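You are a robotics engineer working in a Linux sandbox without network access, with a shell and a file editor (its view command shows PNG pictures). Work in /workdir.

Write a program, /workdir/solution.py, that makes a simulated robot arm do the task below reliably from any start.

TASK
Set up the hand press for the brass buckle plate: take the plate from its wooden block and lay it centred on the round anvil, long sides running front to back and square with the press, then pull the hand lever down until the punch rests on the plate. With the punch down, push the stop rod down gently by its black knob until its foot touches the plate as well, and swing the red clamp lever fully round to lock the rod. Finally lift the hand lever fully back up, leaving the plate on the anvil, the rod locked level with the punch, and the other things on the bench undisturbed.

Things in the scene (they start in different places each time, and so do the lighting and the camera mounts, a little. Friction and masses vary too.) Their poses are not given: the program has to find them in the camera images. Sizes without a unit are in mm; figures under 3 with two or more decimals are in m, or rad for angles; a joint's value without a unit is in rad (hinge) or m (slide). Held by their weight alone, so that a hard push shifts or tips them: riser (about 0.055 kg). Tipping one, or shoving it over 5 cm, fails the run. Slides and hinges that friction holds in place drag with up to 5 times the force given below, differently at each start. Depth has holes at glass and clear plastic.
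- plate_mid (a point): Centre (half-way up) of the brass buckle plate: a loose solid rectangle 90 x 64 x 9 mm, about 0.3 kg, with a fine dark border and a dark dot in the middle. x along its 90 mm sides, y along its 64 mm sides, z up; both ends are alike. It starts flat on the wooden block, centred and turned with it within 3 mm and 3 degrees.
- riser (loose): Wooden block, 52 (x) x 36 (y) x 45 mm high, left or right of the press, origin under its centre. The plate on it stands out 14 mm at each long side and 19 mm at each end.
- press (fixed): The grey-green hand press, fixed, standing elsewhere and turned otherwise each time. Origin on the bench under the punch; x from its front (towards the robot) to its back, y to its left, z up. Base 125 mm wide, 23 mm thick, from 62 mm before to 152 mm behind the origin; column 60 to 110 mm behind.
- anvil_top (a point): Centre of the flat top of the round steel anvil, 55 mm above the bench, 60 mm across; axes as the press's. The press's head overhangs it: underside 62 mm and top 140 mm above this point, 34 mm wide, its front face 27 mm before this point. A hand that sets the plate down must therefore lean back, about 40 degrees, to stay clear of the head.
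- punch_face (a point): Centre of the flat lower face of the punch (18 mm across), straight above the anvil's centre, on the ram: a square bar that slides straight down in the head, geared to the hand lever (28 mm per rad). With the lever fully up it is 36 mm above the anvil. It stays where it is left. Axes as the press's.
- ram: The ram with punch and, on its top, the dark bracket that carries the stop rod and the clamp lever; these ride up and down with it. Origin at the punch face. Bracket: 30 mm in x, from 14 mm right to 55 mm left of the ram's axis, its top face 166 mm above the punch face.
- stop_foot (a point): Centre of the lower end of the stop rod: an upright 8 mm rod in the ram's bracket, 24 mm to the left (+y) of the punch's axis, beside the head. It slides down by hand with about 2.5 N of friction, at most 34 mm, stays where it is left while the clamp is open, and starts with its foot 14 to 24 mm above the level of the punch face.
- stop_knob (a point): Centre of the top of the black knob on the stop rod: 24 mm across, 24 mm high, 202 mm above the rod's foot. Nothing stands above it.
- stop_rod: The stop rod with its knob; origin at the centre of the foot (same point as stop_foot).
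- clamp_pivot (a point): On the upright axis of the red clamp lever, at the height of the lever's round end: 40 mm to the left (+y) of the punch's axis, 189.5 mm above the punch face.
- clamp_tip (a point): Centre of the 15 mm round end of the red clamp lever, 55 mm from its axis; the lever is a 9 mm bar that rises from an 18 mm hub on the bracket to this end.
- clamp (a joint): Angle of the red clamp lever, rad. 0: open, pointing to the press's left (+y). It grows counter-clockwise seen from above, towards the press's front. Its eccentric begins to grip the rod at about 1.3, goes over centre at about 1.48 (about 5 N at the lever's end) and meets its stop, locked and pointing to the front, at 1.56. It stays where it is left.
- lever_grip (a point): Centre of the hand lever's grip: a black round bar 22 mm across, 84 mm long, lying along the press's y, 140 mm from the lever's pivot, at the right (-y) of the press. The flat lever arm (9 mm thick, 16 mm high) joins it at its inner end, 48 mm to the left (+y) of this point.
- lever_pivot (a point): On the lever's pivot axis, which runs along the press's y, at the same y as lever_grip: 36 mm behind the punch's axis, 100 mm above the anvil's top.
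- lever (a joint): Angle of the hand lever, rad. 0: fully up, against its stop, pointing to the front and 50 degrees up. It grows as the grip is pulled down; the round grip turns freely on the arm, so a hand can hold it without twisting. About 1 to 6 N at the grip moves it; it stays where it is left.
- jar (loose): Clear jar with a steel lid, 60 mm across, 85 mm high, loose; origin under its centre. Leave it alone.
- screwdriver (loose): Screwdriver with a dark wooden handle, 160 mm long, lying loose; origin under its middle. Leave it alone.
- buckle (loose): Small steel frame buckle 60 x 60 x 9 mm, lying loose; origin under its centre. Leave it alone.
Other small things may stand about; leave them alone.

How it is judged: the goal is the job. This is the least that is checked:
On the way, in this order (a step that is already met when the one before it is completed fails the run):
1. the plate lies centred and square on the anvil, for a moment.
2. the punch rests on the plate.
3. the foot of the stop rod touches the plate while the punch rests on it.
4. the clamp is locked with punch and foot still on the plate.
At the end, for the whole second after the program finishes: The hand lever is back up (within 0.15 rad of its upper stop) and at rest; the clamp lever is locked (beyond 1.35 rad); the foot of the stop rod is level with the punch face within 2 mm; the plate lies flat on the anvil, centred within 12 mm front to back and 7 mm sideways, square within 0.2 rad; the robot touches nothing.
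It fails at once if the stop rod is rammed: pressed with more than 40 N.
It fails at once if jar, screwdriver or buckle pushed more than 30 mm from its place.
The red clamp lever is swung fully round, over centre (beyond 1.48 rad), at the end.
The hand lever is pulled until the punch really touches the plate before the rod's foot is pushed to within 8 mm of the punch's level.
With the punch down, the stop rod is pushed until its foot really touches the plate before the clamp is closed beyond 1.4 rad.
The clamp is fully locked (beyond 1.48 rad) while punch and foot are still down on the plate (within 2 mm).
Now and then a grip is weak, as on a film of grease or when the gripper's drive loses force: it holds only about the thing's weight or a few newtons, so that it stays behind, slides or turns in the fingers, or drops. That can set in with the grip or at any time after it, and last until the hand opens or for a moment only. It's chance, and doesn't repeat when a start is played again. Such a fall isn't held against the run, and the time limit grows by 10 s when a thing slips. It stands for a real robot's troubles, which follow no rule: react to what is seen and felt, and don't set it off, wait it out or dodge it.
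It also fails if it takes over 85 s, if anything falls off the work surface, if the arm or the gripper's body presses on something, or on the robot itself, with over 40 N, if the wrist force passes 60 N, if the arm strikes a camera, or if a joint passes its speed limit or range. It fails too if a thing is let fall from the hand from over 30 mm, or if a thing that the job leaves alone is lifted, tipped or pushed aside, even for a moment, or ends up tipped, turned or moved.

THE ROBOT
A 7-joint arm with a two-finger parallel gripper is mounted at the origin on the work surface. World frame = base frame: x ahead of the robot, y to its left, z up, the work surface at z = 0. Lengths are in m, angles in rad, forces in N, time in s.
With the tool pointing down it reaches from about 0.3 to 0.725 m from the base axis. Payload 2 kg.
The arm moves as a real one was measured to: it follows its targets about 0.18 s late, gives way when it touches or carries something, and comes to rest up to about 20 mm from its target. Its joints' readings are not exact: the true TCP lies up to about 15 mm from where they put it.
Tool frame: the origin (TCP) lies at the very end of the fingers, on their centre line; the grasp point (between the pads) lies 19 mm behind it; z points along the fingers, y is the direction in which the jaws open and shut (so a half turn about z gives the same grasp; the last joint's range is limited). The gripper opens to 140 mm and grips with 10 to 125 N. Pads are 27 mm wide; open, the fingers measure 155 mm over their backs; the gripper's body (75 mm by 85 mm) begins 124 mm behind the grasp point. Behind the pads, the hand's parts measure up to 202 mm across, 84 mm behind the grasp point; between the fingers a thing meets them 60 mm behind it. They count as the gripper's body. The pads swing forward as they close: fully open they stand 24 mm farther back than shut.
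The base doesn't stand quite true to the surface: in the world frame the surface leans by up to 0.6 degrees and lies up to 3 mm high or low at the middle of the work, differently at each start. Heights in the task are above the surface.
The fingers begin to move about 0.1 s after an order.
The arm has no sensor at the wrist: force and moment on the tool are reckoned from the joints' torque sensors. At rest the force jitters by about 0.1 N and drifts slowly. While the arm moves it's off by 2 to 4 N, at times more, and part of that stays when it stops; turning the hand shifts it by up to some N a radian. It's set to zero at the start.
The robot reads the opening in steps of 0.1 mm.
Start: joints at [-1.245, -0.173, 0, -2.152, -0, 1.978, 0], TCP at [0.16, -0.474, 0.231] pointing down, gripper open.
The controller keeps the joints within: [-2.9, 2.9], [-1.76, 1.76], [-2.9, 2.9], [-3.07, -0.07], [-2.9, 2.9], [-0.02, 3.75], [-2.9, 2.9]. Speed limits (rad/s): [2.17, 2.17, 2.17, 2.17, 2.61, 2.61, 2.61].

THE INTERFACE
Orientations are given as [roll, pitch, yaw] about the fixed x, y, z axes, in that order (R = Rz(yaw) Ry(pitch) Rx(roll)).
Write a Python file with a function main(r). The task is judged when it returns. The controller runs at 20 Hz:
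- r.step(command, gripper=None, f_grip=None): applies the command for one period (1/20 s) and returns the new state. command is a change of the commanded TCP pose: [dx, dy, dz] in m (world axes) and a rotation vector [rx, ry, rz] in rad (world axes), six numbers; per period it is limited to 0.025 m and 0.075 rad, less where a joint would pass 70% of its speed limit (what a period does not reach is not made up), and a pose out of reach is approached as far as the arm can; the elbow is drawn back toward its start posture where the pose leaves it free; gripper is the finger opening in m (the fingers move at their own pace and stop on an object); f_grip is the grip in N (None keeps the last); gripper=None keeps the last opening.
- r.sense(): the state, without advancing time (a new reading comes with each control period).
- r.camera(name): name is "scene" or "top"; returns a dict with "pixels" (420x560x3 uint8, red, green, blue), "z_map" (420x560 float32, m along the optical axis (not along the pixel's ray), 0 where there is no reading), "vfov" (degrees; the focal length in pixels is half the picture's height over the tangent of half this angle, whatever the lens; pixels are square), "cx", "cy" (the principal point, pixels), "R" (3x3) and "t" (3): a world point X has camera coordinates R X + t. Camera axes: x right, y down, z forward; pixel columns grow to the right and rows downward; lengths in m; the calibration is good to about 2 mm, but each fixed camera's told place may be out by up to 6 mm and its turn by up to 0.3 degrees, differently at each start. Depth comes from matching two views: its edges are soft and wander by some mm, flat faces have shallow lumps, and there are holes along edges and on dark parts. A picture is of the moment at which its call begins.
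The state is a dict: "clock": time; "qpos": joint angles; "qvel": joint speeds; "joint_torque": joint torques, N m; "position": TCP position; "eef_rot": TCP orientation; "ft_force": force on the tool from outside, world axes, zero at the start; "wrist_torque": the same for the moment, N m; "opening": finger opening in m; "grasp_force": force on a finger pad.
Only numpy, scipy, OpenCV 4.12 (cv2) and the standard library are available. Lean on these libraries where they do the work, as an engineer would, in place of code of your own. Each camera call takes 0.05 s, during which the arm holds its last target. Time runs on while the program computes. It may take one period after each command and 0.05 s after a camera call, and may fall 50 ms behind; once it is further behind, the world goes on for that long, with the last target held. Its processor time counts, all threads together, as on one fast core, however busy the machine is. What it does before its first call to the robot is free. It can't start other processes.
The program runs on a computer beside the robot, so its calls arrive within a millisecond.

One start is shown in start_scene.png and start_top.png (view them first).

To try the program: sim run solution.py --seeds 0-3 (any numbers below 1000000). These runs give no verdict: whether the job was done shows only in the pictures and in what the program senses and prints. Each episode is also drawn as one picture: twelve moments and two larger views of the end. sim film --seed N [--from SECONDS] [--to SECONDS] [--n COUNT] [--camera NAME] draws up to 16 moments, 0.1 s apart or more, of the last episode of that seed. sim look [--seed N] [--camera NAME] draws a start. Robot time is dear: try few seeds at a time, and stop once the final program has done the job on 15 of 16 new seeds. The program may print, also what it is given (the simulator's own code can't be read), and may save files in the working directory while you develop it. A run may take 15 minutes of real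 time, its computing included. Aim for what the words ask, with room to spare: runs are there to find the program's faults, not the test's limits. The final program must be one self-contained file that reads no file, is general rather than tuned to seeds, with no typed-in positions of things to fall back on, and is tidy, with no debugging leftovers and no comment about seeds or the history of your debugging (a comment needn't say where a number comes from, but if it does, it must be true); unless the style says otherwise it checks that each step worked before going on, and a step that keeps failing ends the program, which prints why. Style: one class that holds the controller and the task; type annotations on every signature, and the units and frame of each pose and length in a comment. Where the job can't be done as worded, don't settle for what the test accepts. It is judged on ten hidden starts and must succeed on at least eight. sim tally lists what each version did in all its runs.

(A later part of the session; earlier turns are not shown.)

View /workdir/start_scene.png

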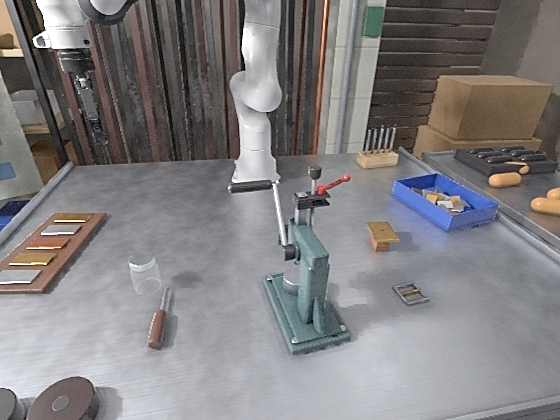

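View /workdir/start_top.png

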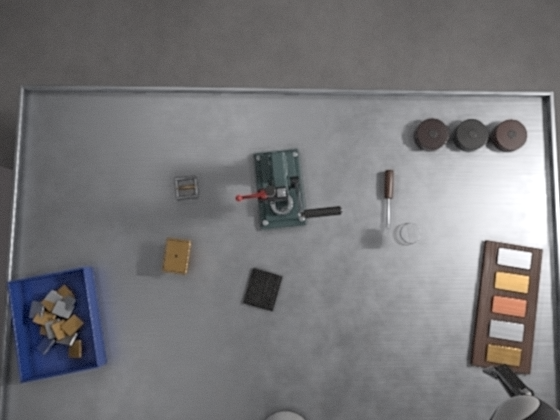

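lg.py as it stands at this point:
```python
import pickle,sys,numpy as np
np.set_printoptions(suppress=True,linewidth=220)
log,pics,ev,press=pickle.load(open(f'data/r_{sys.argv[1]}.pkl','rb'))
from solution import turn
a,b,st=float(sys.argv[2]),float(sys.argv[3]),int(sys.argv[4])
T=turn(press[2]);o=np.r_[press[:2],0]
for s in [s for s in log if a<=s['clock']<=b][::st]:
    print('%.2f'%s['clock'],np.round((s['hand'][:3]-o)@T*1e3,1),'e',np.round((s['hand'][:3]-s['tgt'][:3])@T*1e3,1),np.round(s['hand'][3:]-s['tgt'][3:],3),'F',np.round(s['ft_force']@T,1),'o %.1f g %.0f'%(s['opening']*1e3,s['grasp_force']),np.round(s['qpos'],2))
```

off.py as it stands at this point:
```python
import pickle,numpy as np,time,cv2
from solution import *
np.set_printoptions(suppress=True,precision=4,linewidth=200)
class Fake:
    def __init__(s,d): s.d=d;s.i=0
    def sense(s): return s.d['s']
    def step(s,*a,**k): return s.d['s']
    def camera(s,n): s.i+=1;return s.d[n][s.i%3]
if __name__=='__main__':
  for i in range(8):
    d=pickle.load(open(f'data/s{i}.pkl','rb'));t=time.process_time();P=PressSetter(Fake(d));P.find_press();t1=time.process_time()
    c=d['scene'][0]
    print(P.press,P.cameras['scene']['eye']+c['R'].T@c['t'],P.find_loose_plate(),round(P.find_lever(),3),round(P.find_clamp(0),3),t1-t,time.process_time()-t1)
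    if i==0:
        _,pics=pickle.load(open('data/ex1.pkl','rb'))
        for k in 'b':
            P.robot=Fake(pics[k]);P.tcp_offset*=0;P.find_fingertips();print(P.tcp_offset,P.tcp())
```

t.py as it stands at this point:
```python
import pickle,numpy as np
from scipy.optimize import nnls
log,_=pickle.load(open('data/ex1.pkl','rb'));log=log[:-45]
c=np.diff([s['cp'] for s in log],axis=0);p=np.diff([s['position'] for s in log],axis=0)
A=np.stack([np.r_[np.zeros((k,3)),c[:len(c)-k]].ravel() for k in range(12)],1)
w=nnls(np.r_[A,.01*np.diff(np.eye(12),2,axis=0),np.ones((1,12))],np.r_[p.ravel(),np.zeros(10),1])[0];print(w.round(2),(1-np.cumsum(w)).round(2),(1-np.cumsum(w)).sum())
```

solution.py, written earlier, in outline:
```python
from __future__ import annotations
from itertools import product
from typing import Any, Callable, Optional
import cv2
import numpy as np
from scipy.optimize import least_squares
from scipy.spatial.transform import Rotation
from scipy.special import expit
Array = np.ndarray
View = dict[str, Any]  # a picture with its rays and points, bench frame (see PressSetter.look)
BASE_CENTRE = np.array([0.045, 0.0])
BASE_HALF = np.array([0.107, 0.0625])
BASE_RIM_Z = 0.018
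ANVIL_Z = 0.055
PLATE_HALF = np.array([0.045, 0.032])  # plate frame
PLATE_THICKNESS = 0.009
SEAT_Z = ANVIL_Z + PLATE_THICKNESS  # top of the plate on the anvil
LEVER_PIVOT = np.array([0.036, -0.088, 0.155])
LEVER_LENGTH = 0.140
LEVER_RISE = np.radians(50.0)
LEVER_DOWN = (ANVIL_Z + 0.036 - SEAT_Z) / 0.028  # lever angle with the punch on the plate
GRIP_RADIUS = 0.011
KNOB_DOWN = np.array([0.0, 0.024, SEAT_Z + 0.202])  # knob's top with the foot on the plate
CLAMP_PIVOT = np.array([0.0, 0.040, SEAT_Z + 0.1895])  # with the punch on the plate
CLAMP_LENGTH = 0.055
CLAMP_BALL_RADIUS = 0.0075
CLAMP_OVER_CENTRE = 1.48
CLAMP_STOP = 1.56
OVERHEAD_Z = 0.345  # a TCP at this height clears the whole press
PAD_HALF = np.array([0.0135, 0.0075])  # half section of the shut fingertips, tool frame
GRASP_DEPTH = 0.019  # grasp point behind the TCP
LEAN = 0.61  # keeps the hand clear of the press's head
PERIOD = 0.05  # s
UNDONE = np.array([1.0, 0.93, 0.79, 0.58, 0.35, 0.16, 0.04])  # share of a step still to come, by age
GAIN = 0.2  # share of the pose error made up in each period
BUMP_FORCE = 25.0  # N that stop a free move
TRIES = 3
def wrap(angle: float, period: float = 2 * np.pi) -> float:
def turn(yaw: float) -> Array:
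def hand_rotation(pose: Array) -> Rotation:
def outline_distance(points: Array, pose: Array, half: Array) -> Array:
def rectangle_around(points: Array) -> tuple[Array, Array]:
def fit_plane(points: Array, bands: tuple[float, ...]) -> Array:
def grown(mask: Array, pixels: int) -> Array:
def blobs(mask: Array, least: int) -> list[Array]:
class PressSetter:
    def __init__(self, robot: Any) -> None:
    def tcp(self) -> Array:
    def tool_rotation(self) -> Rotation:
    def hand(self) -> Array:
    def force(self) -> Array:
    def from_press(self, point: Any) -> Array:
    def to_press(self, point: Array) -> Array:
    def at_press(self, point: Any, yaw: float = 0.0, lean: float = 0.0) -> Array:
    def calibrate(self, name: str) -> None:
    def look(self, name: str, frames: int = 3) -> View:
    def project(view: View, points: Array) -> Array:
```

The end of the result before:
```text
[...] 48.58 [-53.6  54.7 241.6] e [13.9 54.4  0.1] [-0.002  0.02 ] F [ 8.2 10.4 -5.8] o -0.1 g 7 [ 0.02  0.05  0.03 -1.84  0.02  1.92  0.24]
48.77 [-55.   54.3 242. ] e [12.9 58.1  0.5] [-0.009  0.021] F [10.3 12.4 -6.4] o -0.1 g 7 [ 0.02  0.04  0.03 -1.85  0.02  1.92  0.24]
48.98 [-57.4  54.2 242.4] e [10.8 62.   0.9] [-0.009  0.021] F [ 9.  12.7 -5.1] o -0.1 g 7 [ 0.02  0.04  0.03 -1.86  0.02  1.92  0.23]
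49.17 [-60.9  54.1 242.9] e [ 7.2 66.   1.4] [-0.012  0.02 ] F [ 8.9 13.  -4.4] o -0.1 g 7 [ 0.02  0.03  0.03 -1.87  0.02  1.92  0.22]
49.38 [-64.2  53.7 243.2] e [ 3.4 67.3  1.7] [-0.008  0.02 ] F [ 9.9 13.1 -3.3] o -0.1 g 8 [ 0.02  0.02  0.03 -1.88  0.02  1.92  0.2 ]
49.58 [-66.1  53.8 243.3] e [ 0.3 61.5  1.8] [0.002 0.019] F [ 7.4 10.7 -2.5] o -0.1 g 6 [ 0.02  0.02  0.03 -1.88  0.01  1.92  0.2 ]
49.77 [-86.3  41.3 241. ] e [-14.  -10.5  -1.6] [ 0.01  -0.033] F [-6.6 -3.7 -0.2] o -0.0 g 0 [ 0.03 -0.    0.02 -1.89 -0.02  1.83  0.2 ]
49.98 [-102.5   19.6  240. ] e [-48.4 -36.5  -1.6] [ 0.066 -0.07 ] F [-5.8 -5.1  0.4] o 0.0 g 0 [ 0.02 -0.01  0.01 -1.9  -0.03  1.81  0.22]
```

```bash
cd /workdir; python3 lg.py 630_37 19 23 3;python3 lg.py 630_37 49.5 55 4; cat > pv.py <<'E'
import pickle,sys,numpy as np,cv2
from solution import *
# python pv.py keys... : overlay of plate fits
rows=[]
for key in sys.argv[1:]:
    log,pics,ev,press=pickle.load(open(f'data/r_{key}.pkl','rb'))
    class F:
        i=0
        def sense(s):return log[0]
        def camera(s,n): s.i+=1;return pics[s.i-1][2]
    f=F();P=PressSetter(f);P.find_press();row=[]
    for name,a,n0,snap,out in ev:
        if name=='find_plate_near':
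            c=pics[n0][2];cam=P.cameras['top'];ok=not isinstance(out,str);pl=out if ok else a[0]
            u=P.project(cam,pl[:3]);M=np.c_[7*np.eye(2),200-7*u]
            im=cv2.warpAffine(np.clip(c['pixels'][:,:,::-1]*1.3,0,255).astype(np.uint8),M,(400,400),flags=cv2.INTER_CUBIC)
            co=pl[:3]+np.array([[1,1,0],[1,-1,0],[-1,-1,0],[-1,1,0]])*[.045,.032,0]@turn(pl[3]).T
            cv2.polylines(im,[np.int32((P.project(cam,co)-u)*7+200)],True,(0,0,255) if ok else (255,0,0),1);row.append(im)
    rows+=row
while len(rows)%4: rows.append(rows[0]*0)
cv2.imwrite('m.png',np.vstack([np.hstack(rows[i:i+4]) for i in range(0,len(rows),4)]))
E
python3 pv.py 624_-26 630_37
```

View /workdir/m.png

```text
19.01 [-6.7 -1.3 61.3] e [ 2.   4.4 -1.9] [-0.006 -0.004] F [-3.2 -2.8 -6.2] o 60.6 g 63 [ 0.28  0.2  -0.35 -2.36 -1.53  3.19  1.63]
19.16 [-6.  -0.7 63. ] e [ 2.7  5.1 -0.2] [-0.007 -0.002] F [-3.4 -2.5 -5.8] o 60.6 g 63 [ 0.26  0.19 -0.34 -2.36 -1.53  3.18  1.62]
19.31 [-5.5 -1.6 63.6] e [3.2 4.1 0.3] [-0.005 -0.001] F [-3.3 -2.4 -5.8] o 60.6 g 63 [ 0.25  0.19 -0.32 -2.36 -1.53  3.18  1.62]
19.46 [-5.3 -2.8 63.7] e [3.4 2.9 0.4] [-0.     0.001] F [-2.7 -2.5 -6.1] o 60.6 g 63 [ 0.23  0.19 -0.3  -2.36 -1.54  3.17  1.62]
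19.61 [-5.2 -3.7 63.8] e [3.5 2.  0.6] [0.003 0.001] F [-2.6 -2.6 -5.7] o 60.6 g 63 [ 0.22  0.19 -0.29 -2.36 -1.54  3.16  1.62]
19.76 [-5.4 -4.4 63.8] e [3.3 1.4 0.6] [0.005 0.002] F [-2.4 -2.3 -5.4] o 60.6 g 63 [ 0.2   0.18 -0.27 -2.36 -1.55  3.16  1.62]
19.91 [-6.4 -4.9 63.6] e [2.3 0.9 0.3] [0.005 0.001] F [-2.3 -2.6 -5.3] o 60.6 g 63 [ 0.19  0.18 -0.26 -2.36 -1.55  3.15  1.62]
20.06 [-7.5 -5.3 63.4] e [1.2 0.5 2.6] [ 0.006 -0.   ] F [-2.5 -2.5 -5.5] o 60.6 g 63 [ 0.18  0.18 -0.24 -2.36 -1.55  3.15  1.62]
20.21 [-9.1 -6.  62.2] e [-0.4 -0.3  5. ] [ 0.02  -0.001] F [-2.5 -2.3 -5.1] o 60.6 g 63 [ 0.16  0.18 -0.23 -2.36 -1.58  3.15  1.64]
20.36 [-11.6  -7.2  60.1] e [-3.  -1.4  5.9] [ 0.019 -0.001] F [-2.9 -2.7 -5.3] o 60.6 g 63 [ 0.15  0.18 -0.22 -2.36 -1.62  3.14  1.68]
20.51 [-13.8  -7.6  58.1] e [-5.1 -1.8  7. ] [ 0.012 -0.001] F [-2.6 -2.6 -5.5] o 60.6 g 63 [ 0.13  0.18 -0.2  -2.36 -1.65  3.14  1.71]
20.66 [-15.6  -7.6  56.6] e [-6.9 -1.8  8.4] [ 0.006 -0.001] F [-2.6 -2.9 -5. ] o 60.6 g 63 [ 0.12  0.18 -0.18 -2.36 -1.67  3.13  1.74]
20.81 [-16.4  -7.6  55. ] e [-7.7 -1.9  9.9] [ 0.002 -0.001] F [-2.9 -2.9 -4.9] o 60.6 g 63 [ 0.1   0.18 -0.16 -2.36 -1.69  3.13  1.77]
20.96 [-14.7  -7.5  53.1] e [-6.  -1.8 11. ] [0.001 0.   ] F [-2.9 -3.3 -3.8] o 60.6 g 63 [ 0.08  0.19 -0.14 -2.35 -1.71  3.13  1.79]
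21.11 [-10.5  -7.1  53.2] e [-1.8 -1.3 14.1] [0.001 0.005] F [-3.3 -3.4 -1.7] o 60.6 g 63 [ 0.06  0.2  -0.12 -2.33 -1.73  3.13  1.81]
21.26 [-7.1 -6.6 53.2] e [0. 0. 0.] [0. 0.] F [-2.8 -3.6 -0.4] o 60.6 g 63 [ 0.05  0.21 -0.1  -2.32 -1.75  3.12  1.82]
21.41 [-5.6 -6.3 52.6] e [ 1.5  0.3 -0.6] [-0.     0.001] F [-2.1 -3.2 -0.8] o 82.9 g 0 [ 0.03  0.21 -0.09 -2.32 -1.75  3.12  1.82]
21.56 [-4.7 -5.3 52. ] e [ 2.5  1.3 -1.2] [-0.002  0.001] F [-1.8 -3.  -1.1] o 90.0 g 0 [ 0.01  0.21 -0.07 -2.31 -1.75  3.12  1.82]
21.71 [-4.2 -4.7 52.2] e [ 9.7  1.8 -5.7] [-0.004  0.002] F [-1.9 -3.1 -1.2] o 90.0 g 0 [-0.    0.21 -0.05 -2.31 -1.75  3.12  1.82]
21.86 [-4.5 -3.7 52.6] e [ 26.2   2.9 -17.1] [-0.005  0.001] F [-0.8 -3.1 -2. ] o 90.0 g 0 [-0.01  0.21 -0.04 -2.32 -1.75  3.12  1.82]
22.01 [-11.8  -1.9  57.2] e [ 40.3   4.7 -27.7] [-0.014 -0.001] F [-0.7 -2.9 -2.7] o 90.0 g 0 [-0.02  0.17 -0.03 -2.36 -1.7   3.12  1.78]
22.16 [-29.2   0.2  71.6] e [ 43.7   6.8 -28. ] [-0.014 -0.004] F [-1.8 -1.4 -2.9] o 90.0 g 0 [-0.02  0.07 -0.03 -2.46 -1.57  3.12  1.65]
22.31 [-52.3   0.5  93.6] e [ 35.6   7.1 -16.6] [-0.007 -0.001] F [-2.3 -1.1 -1.5] o 90.0 g 0 [-0.02 -0.05 -0.03 -2.57 -1.43  3.12  1.49]
22.46 [-75.9  -4.8 112.6] e [16.2  1.8 -0.6] [-0.001  0.008] F [-3.  -2.9 -0.5] o 90.0 g 0 [-0.02 -0.16 -0.03 -2.67 -1.33  3.1   1.39]
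22.61 [-94.1 -10.3 120.8] e [-2.  -3.7  7.6] [-0.001  0.015] F [-4.6 -2.4 -1.7] o 90.0 g 0 [-0.02 -0.22 -0.03 -2.72 -1.31  3.09  1.37]
22.76 [-102.1  -10.1  120. ] e [-9.9 -3.5  6.8] [-0.003  0.012] F [-3.1 -2.1 -2.1] o 90.0 g 0 [-0.02 -0.23 -0.02 -2.73 -1.3   3.09  1.37]
22.91 [-103.3   -8.3  117.6] e [-11.2  -1.7   4.4] [-0.004  0.007] F [-3.1 -2.  -2.1] o 90.0 g 0 [-0.02 -0.23 -0.01 -2.73 -1.29  3.09  1.37]
49.51 [-40.5  79.5 242. ] e [6.2 8.  0.5] [-0.157 -0.006] F [-1.  -0.4 -0.9] o -0.0 g 1 [ 0.13  0.17  0.05 -1.69  0.01  1.85  0.94]
49.71 [-46.4  72.2 242. ] e [4.2 7.9 0.5] [-0.158 -0.006] F [-1.5  0.4  0.1] o -0.0 g 1 [ 0.13  0.14  0.05 -1.73  0.01  1.86  0.76]
49.91 [-51.1  64.2 241.9] e [1.2 5.5 0.4] [-0.158 -0.005] F [-2.  -0.3  0.7] o -0.0 g 1 [ 0.11  0.12  0.05 -1.75  0.01  1.87  0.59]
50.11 [-54.   57.6 241.9] e [-0.8  2.9  0.4] [-0.134 -0.005] F [-1.6 -1.2 -0.1] o -0.0 g 1 [ 0.11  0.11  0.05 -1.77  0.01  1.87  0.42]
50.31 [-55.6  53.9 241.9] e [-1.5  3.2  0.4] [-0.09  -0.006] F [-2.3 -0.8  0.8] o -0.0 g 1 [ 0.1   0.1   0.05 -1.78  0.01  1.87  0.29]
50.51 [-56.2  53.6 241.9] e [-1.2  6.7  0.4] [-0.028 -0.004] F [-1.8  1.   0.8] o -0.0 g 2 [ 0.1   0.1   0.05 -1.78  0.01  1.88  0.23]
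50.71 [-56.4  53.3 241.9] e [-0.5 10.3  0.4] [-0.01  -0.002] F [-1.6  2.4  0.3] o -0.0 g 3 [ 0.1   0.1   0.05 -1.79  0.02  1.88  0.21]
50.91 [-56.4  53.  241.9] e [ 0.2 13.9  0.4] [-0.004 -0.001] F [-1.8  3.6 -0.1] o -0.0 g 3 [ 0.1   0.09  0.05 -1.79  0.02  1.88  0.2 ]
51.11 [-56.5  52.7 241.9] e [ 1.  17.5  0.4] [-0.003 -0.   ] F [-1.9  4.7 -0.4] o -0.0 g 4 [ 0.1   0.09  0.04 -1.79  0.02  1.88  0.19]
51.31 [-56.5  52.4 241.9] e [ 1.7 21.2  0.4] [-0.003 -0.   ] F [-2.2  5.7 -0.3] o -0.0 g 4 [ 0.1   0.09  0.04 -1.79  0.02  1.88  0.18]
51.51 [-56.5  52.1 241.9] e [ 2.4 24.8  0.4] [-0.003 -0.   ] F [-2.3  7.3 -0.2] o -0.0 g 5 [ 0.1   0.09  0.04 -1.79  0.02  1.89  0.18]
51.71 [-56.5  51.8 241.9] e [ 3.  28.5  0.4] [-0.003  0.   ] F [-2.5  8.7  0.2] o -0.0 g 6 [ 0.1   0.09  0.04 -1.79  0.02  1.89  0.17]
51.91 [-56.6  51.6 241.9] e [ 3.6 32.2  0.4] [-0.003  0.001] F [-2.7  9.8  0.1] o -0.0 g 6 [ 0.1   0.09  0.04 -1.79  0.02  1.89  0.17]
52.11 [-56.6  51.3 241.8] e [ 4.2 35.9  0.3] [-0.003  0.002] F [-2.5 11.   0.1] o -0.1 g 7 [ 0.1   0.09  0.04 -1.8   0.02  1.89  0.16]
52.31 [-56.6  51.1 241.9] e [ 4.8 39.7  0.4] [-0.002  0.004] F [-2.2 11.8  0.1] o -0.1 g 7 [ 0.1   0.09  0.04 -1.8   0.02  1.89  0.16]
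52.51 [-56.7  50.9 241.8] e [ 5.3 43.4  0.3] [-0.002  0.006] F [-1.4 12.4 -0.3] o -0.1 g 8 [ 0.1   0.08  0.04 -1.8   0.02  1.89  0.15]
52.71 [-56.8  50.7 241.8] e [ 5.7 47.2  0.3] [-0.002  0.008] F [-0.9 13.4 -0.5] o -0.1 g 8 [ 0.1   0.08  0.04 -1.81  0.02  1.9   0.15]
52.91 [-56.9  50.5 241.8] e [ 6.2 51.   0.3] [-0.002  0.009] F [-0.3 14.4 -0.3] o -0.1 g 9 [ 0.1   0.08  0.04 -1.81  0.02  1.9   0.15]
53.11 [-57.   50.3 241.8] e [ 6.6 54.8  0.3] [-0.002  0.011] F [ 0.7 14.9 -1. ] o -0.1 g 9 [ 0.1   0.08  0.04 -1.81  0.02  1.9   0.14]
53.31 [-57.1  50.2 241.8] e [ 7.  58.6  0.3] [-0.001  0.013] F [ 2.  15.9 -0.7] o -0.1 g 9 [ 0.1   0.08  0.04 -1.82  0.02  1.91  0.14]
53.51 [-57.2  50.  241.8] e [ 7.  59.9  0.3] [-0.001  0.014] F [ 2.8 16.4 -1.2] o -0.1 g 10 [ 0.1   0.07  0.04 -1.82  0.02  1.91  0.14]
53.71 [-57.3  50.3 241.8] e [ 5.9 54.3  0.3] [0.001 0.015] F [ 3.3 14.5 -1.4] o -0.1 g 9 [ 0.1   0.07  0.04 -1.82  0.02  1.91  0.14]
53.91 [-57.4  50.5 241.7] e [ 4.9 48.5  0.2] [0.004 0.016] F [ 3.5 13.  -0.4] o -0.1 g 8 [ 0.1   0.07  0.04 -1.82  0.01  1.91  0.14]
54.11 [-57.4  50.8 241.7] e [ 3.9 42.9  0.2] [0.01  0.017] F [ 3.7 11.2 -0.7] o -0.1 g 7 [ 0.11  0.07  0.04 -1.82  0.01  1.91  0.14]
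54.31 [-57.5  51.  241.7] e [ 2.8 37.2  0.2] [0.016 0.017] F [ 3.9 10.  -0.1] o -0.1 g 6 [ 0.11  0.07  0.04 -1.82  0.    1.91  0.14]
54.51 [-57.5  51.3 241.7] e [-0.4 -0.5  0. ] [0.015 0.002] F [4.1 8.6 0.1] o -0.1 g 5 [ 0.11  0.07  0.04 -1.82 -0.01  1.91  0.14]
54.71 [-56.9  51.6 241.7] e [-4.6 -6.4  0.2] [0.133 0.018] F [1.  7.3 0.5] o -0.1 g 5 [ 0.11  0.08  0.04 -1.81 -0.01  1.91  0.21]
54.91 [-56.1  52.1 242.3] e [ -4.2  -6.5 -40.9] [0.036 0.006] F [  3.3   8.3 -12.8] o -0.1 g 5 [ 0.12  0.1   0.04 -1.78 -0.01  1.87  0.3 ]
```

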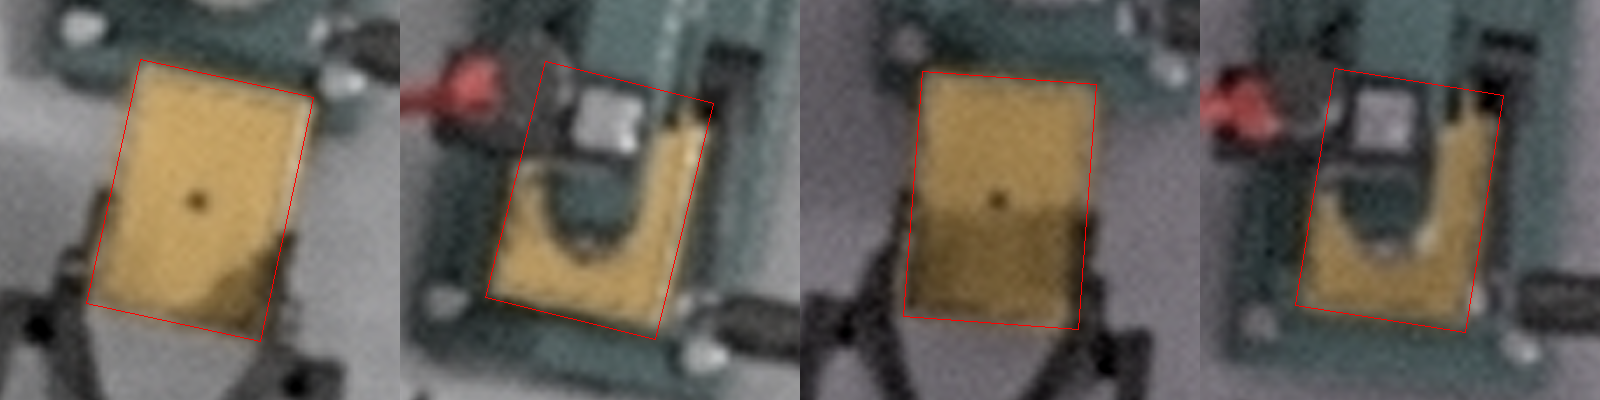

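```bash
cd /workdir; cat > t.py <<'E'
from off import *
for i in range(8):
    d=pickle.load(open(f'data/s{i}.pkl','rb'));P=PressSetter(Fake(d));P.find_press();pl=P.find_loose_plate();v=P.look('top');u=P.project(v,pl[:3]).astype(int)
    s=np.median(v['shares'][u[1]-8:u[1]+8,u[0]-6:u[0]+6],axis=(0,1));print(i,s[0]-s[2],(s[1]-s[2])/(s[0]-s[2]))
    if i==0:
        _,pics=pickle.load(open('data/ex1.pkl','rb'))
        lk=P.look
        for k in 'bc':
          for n in('scene','top'):
            P.look=lambda name,frames=3:lk(n,frames)
            P.robot=Fake(pics[k]);P.tcp_offset*=0
            try:P.find_fingertips();print(k,n,P.tcp_offset)
            except RuntimeError as e:print(k,n,e)
for key in('624_-26','630_37'):
    log,pics,ev,press=pickle.load(open(f'data/r_{key}.pkl','rb'))
    class F:
        i=0
        def sense(s):return log[0]
        def camera(s,n): s.i+=1;return pics[s.i-1][2]
    f=F();P=PressSetter(f);P.find_press();pl=P.find_loose_plate();f.i=[e for e in ev if e[0]=='find_plate_near'][1][2];v=P.look('top');u=P.project(v,pl[:3]).astype(int)
    s=np.median(v['shares'][u[1]-4:u[1]+4,u[0]-3:u[0]+3],axis=(0,1));print('riser',s[0]-s[2],(s[1]-s[2])/(s[0]-s[2]))
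E
python3 t.py
```

```text
0 0.19426185 0.64488965
b scene [-0.0013  0.0069 -0.0038]
b top [ 0.0043  0.0061 -0.0093]
c scene the fingertips are not in view
c top [ 0.0186 -0.0003 -0.0131]
1 0.20772615 0.5682336
2 0.19453871 0.62050104
3 0.18833733 0.68378675
4 0.19963211 0.6848256
5 0.20890117 0.69328433
6 0.1781384 0.69229305
7 0.19003102 0.64871216
riser 0.17795551 0.39029652
riser 0.17226931 0.47638252
```

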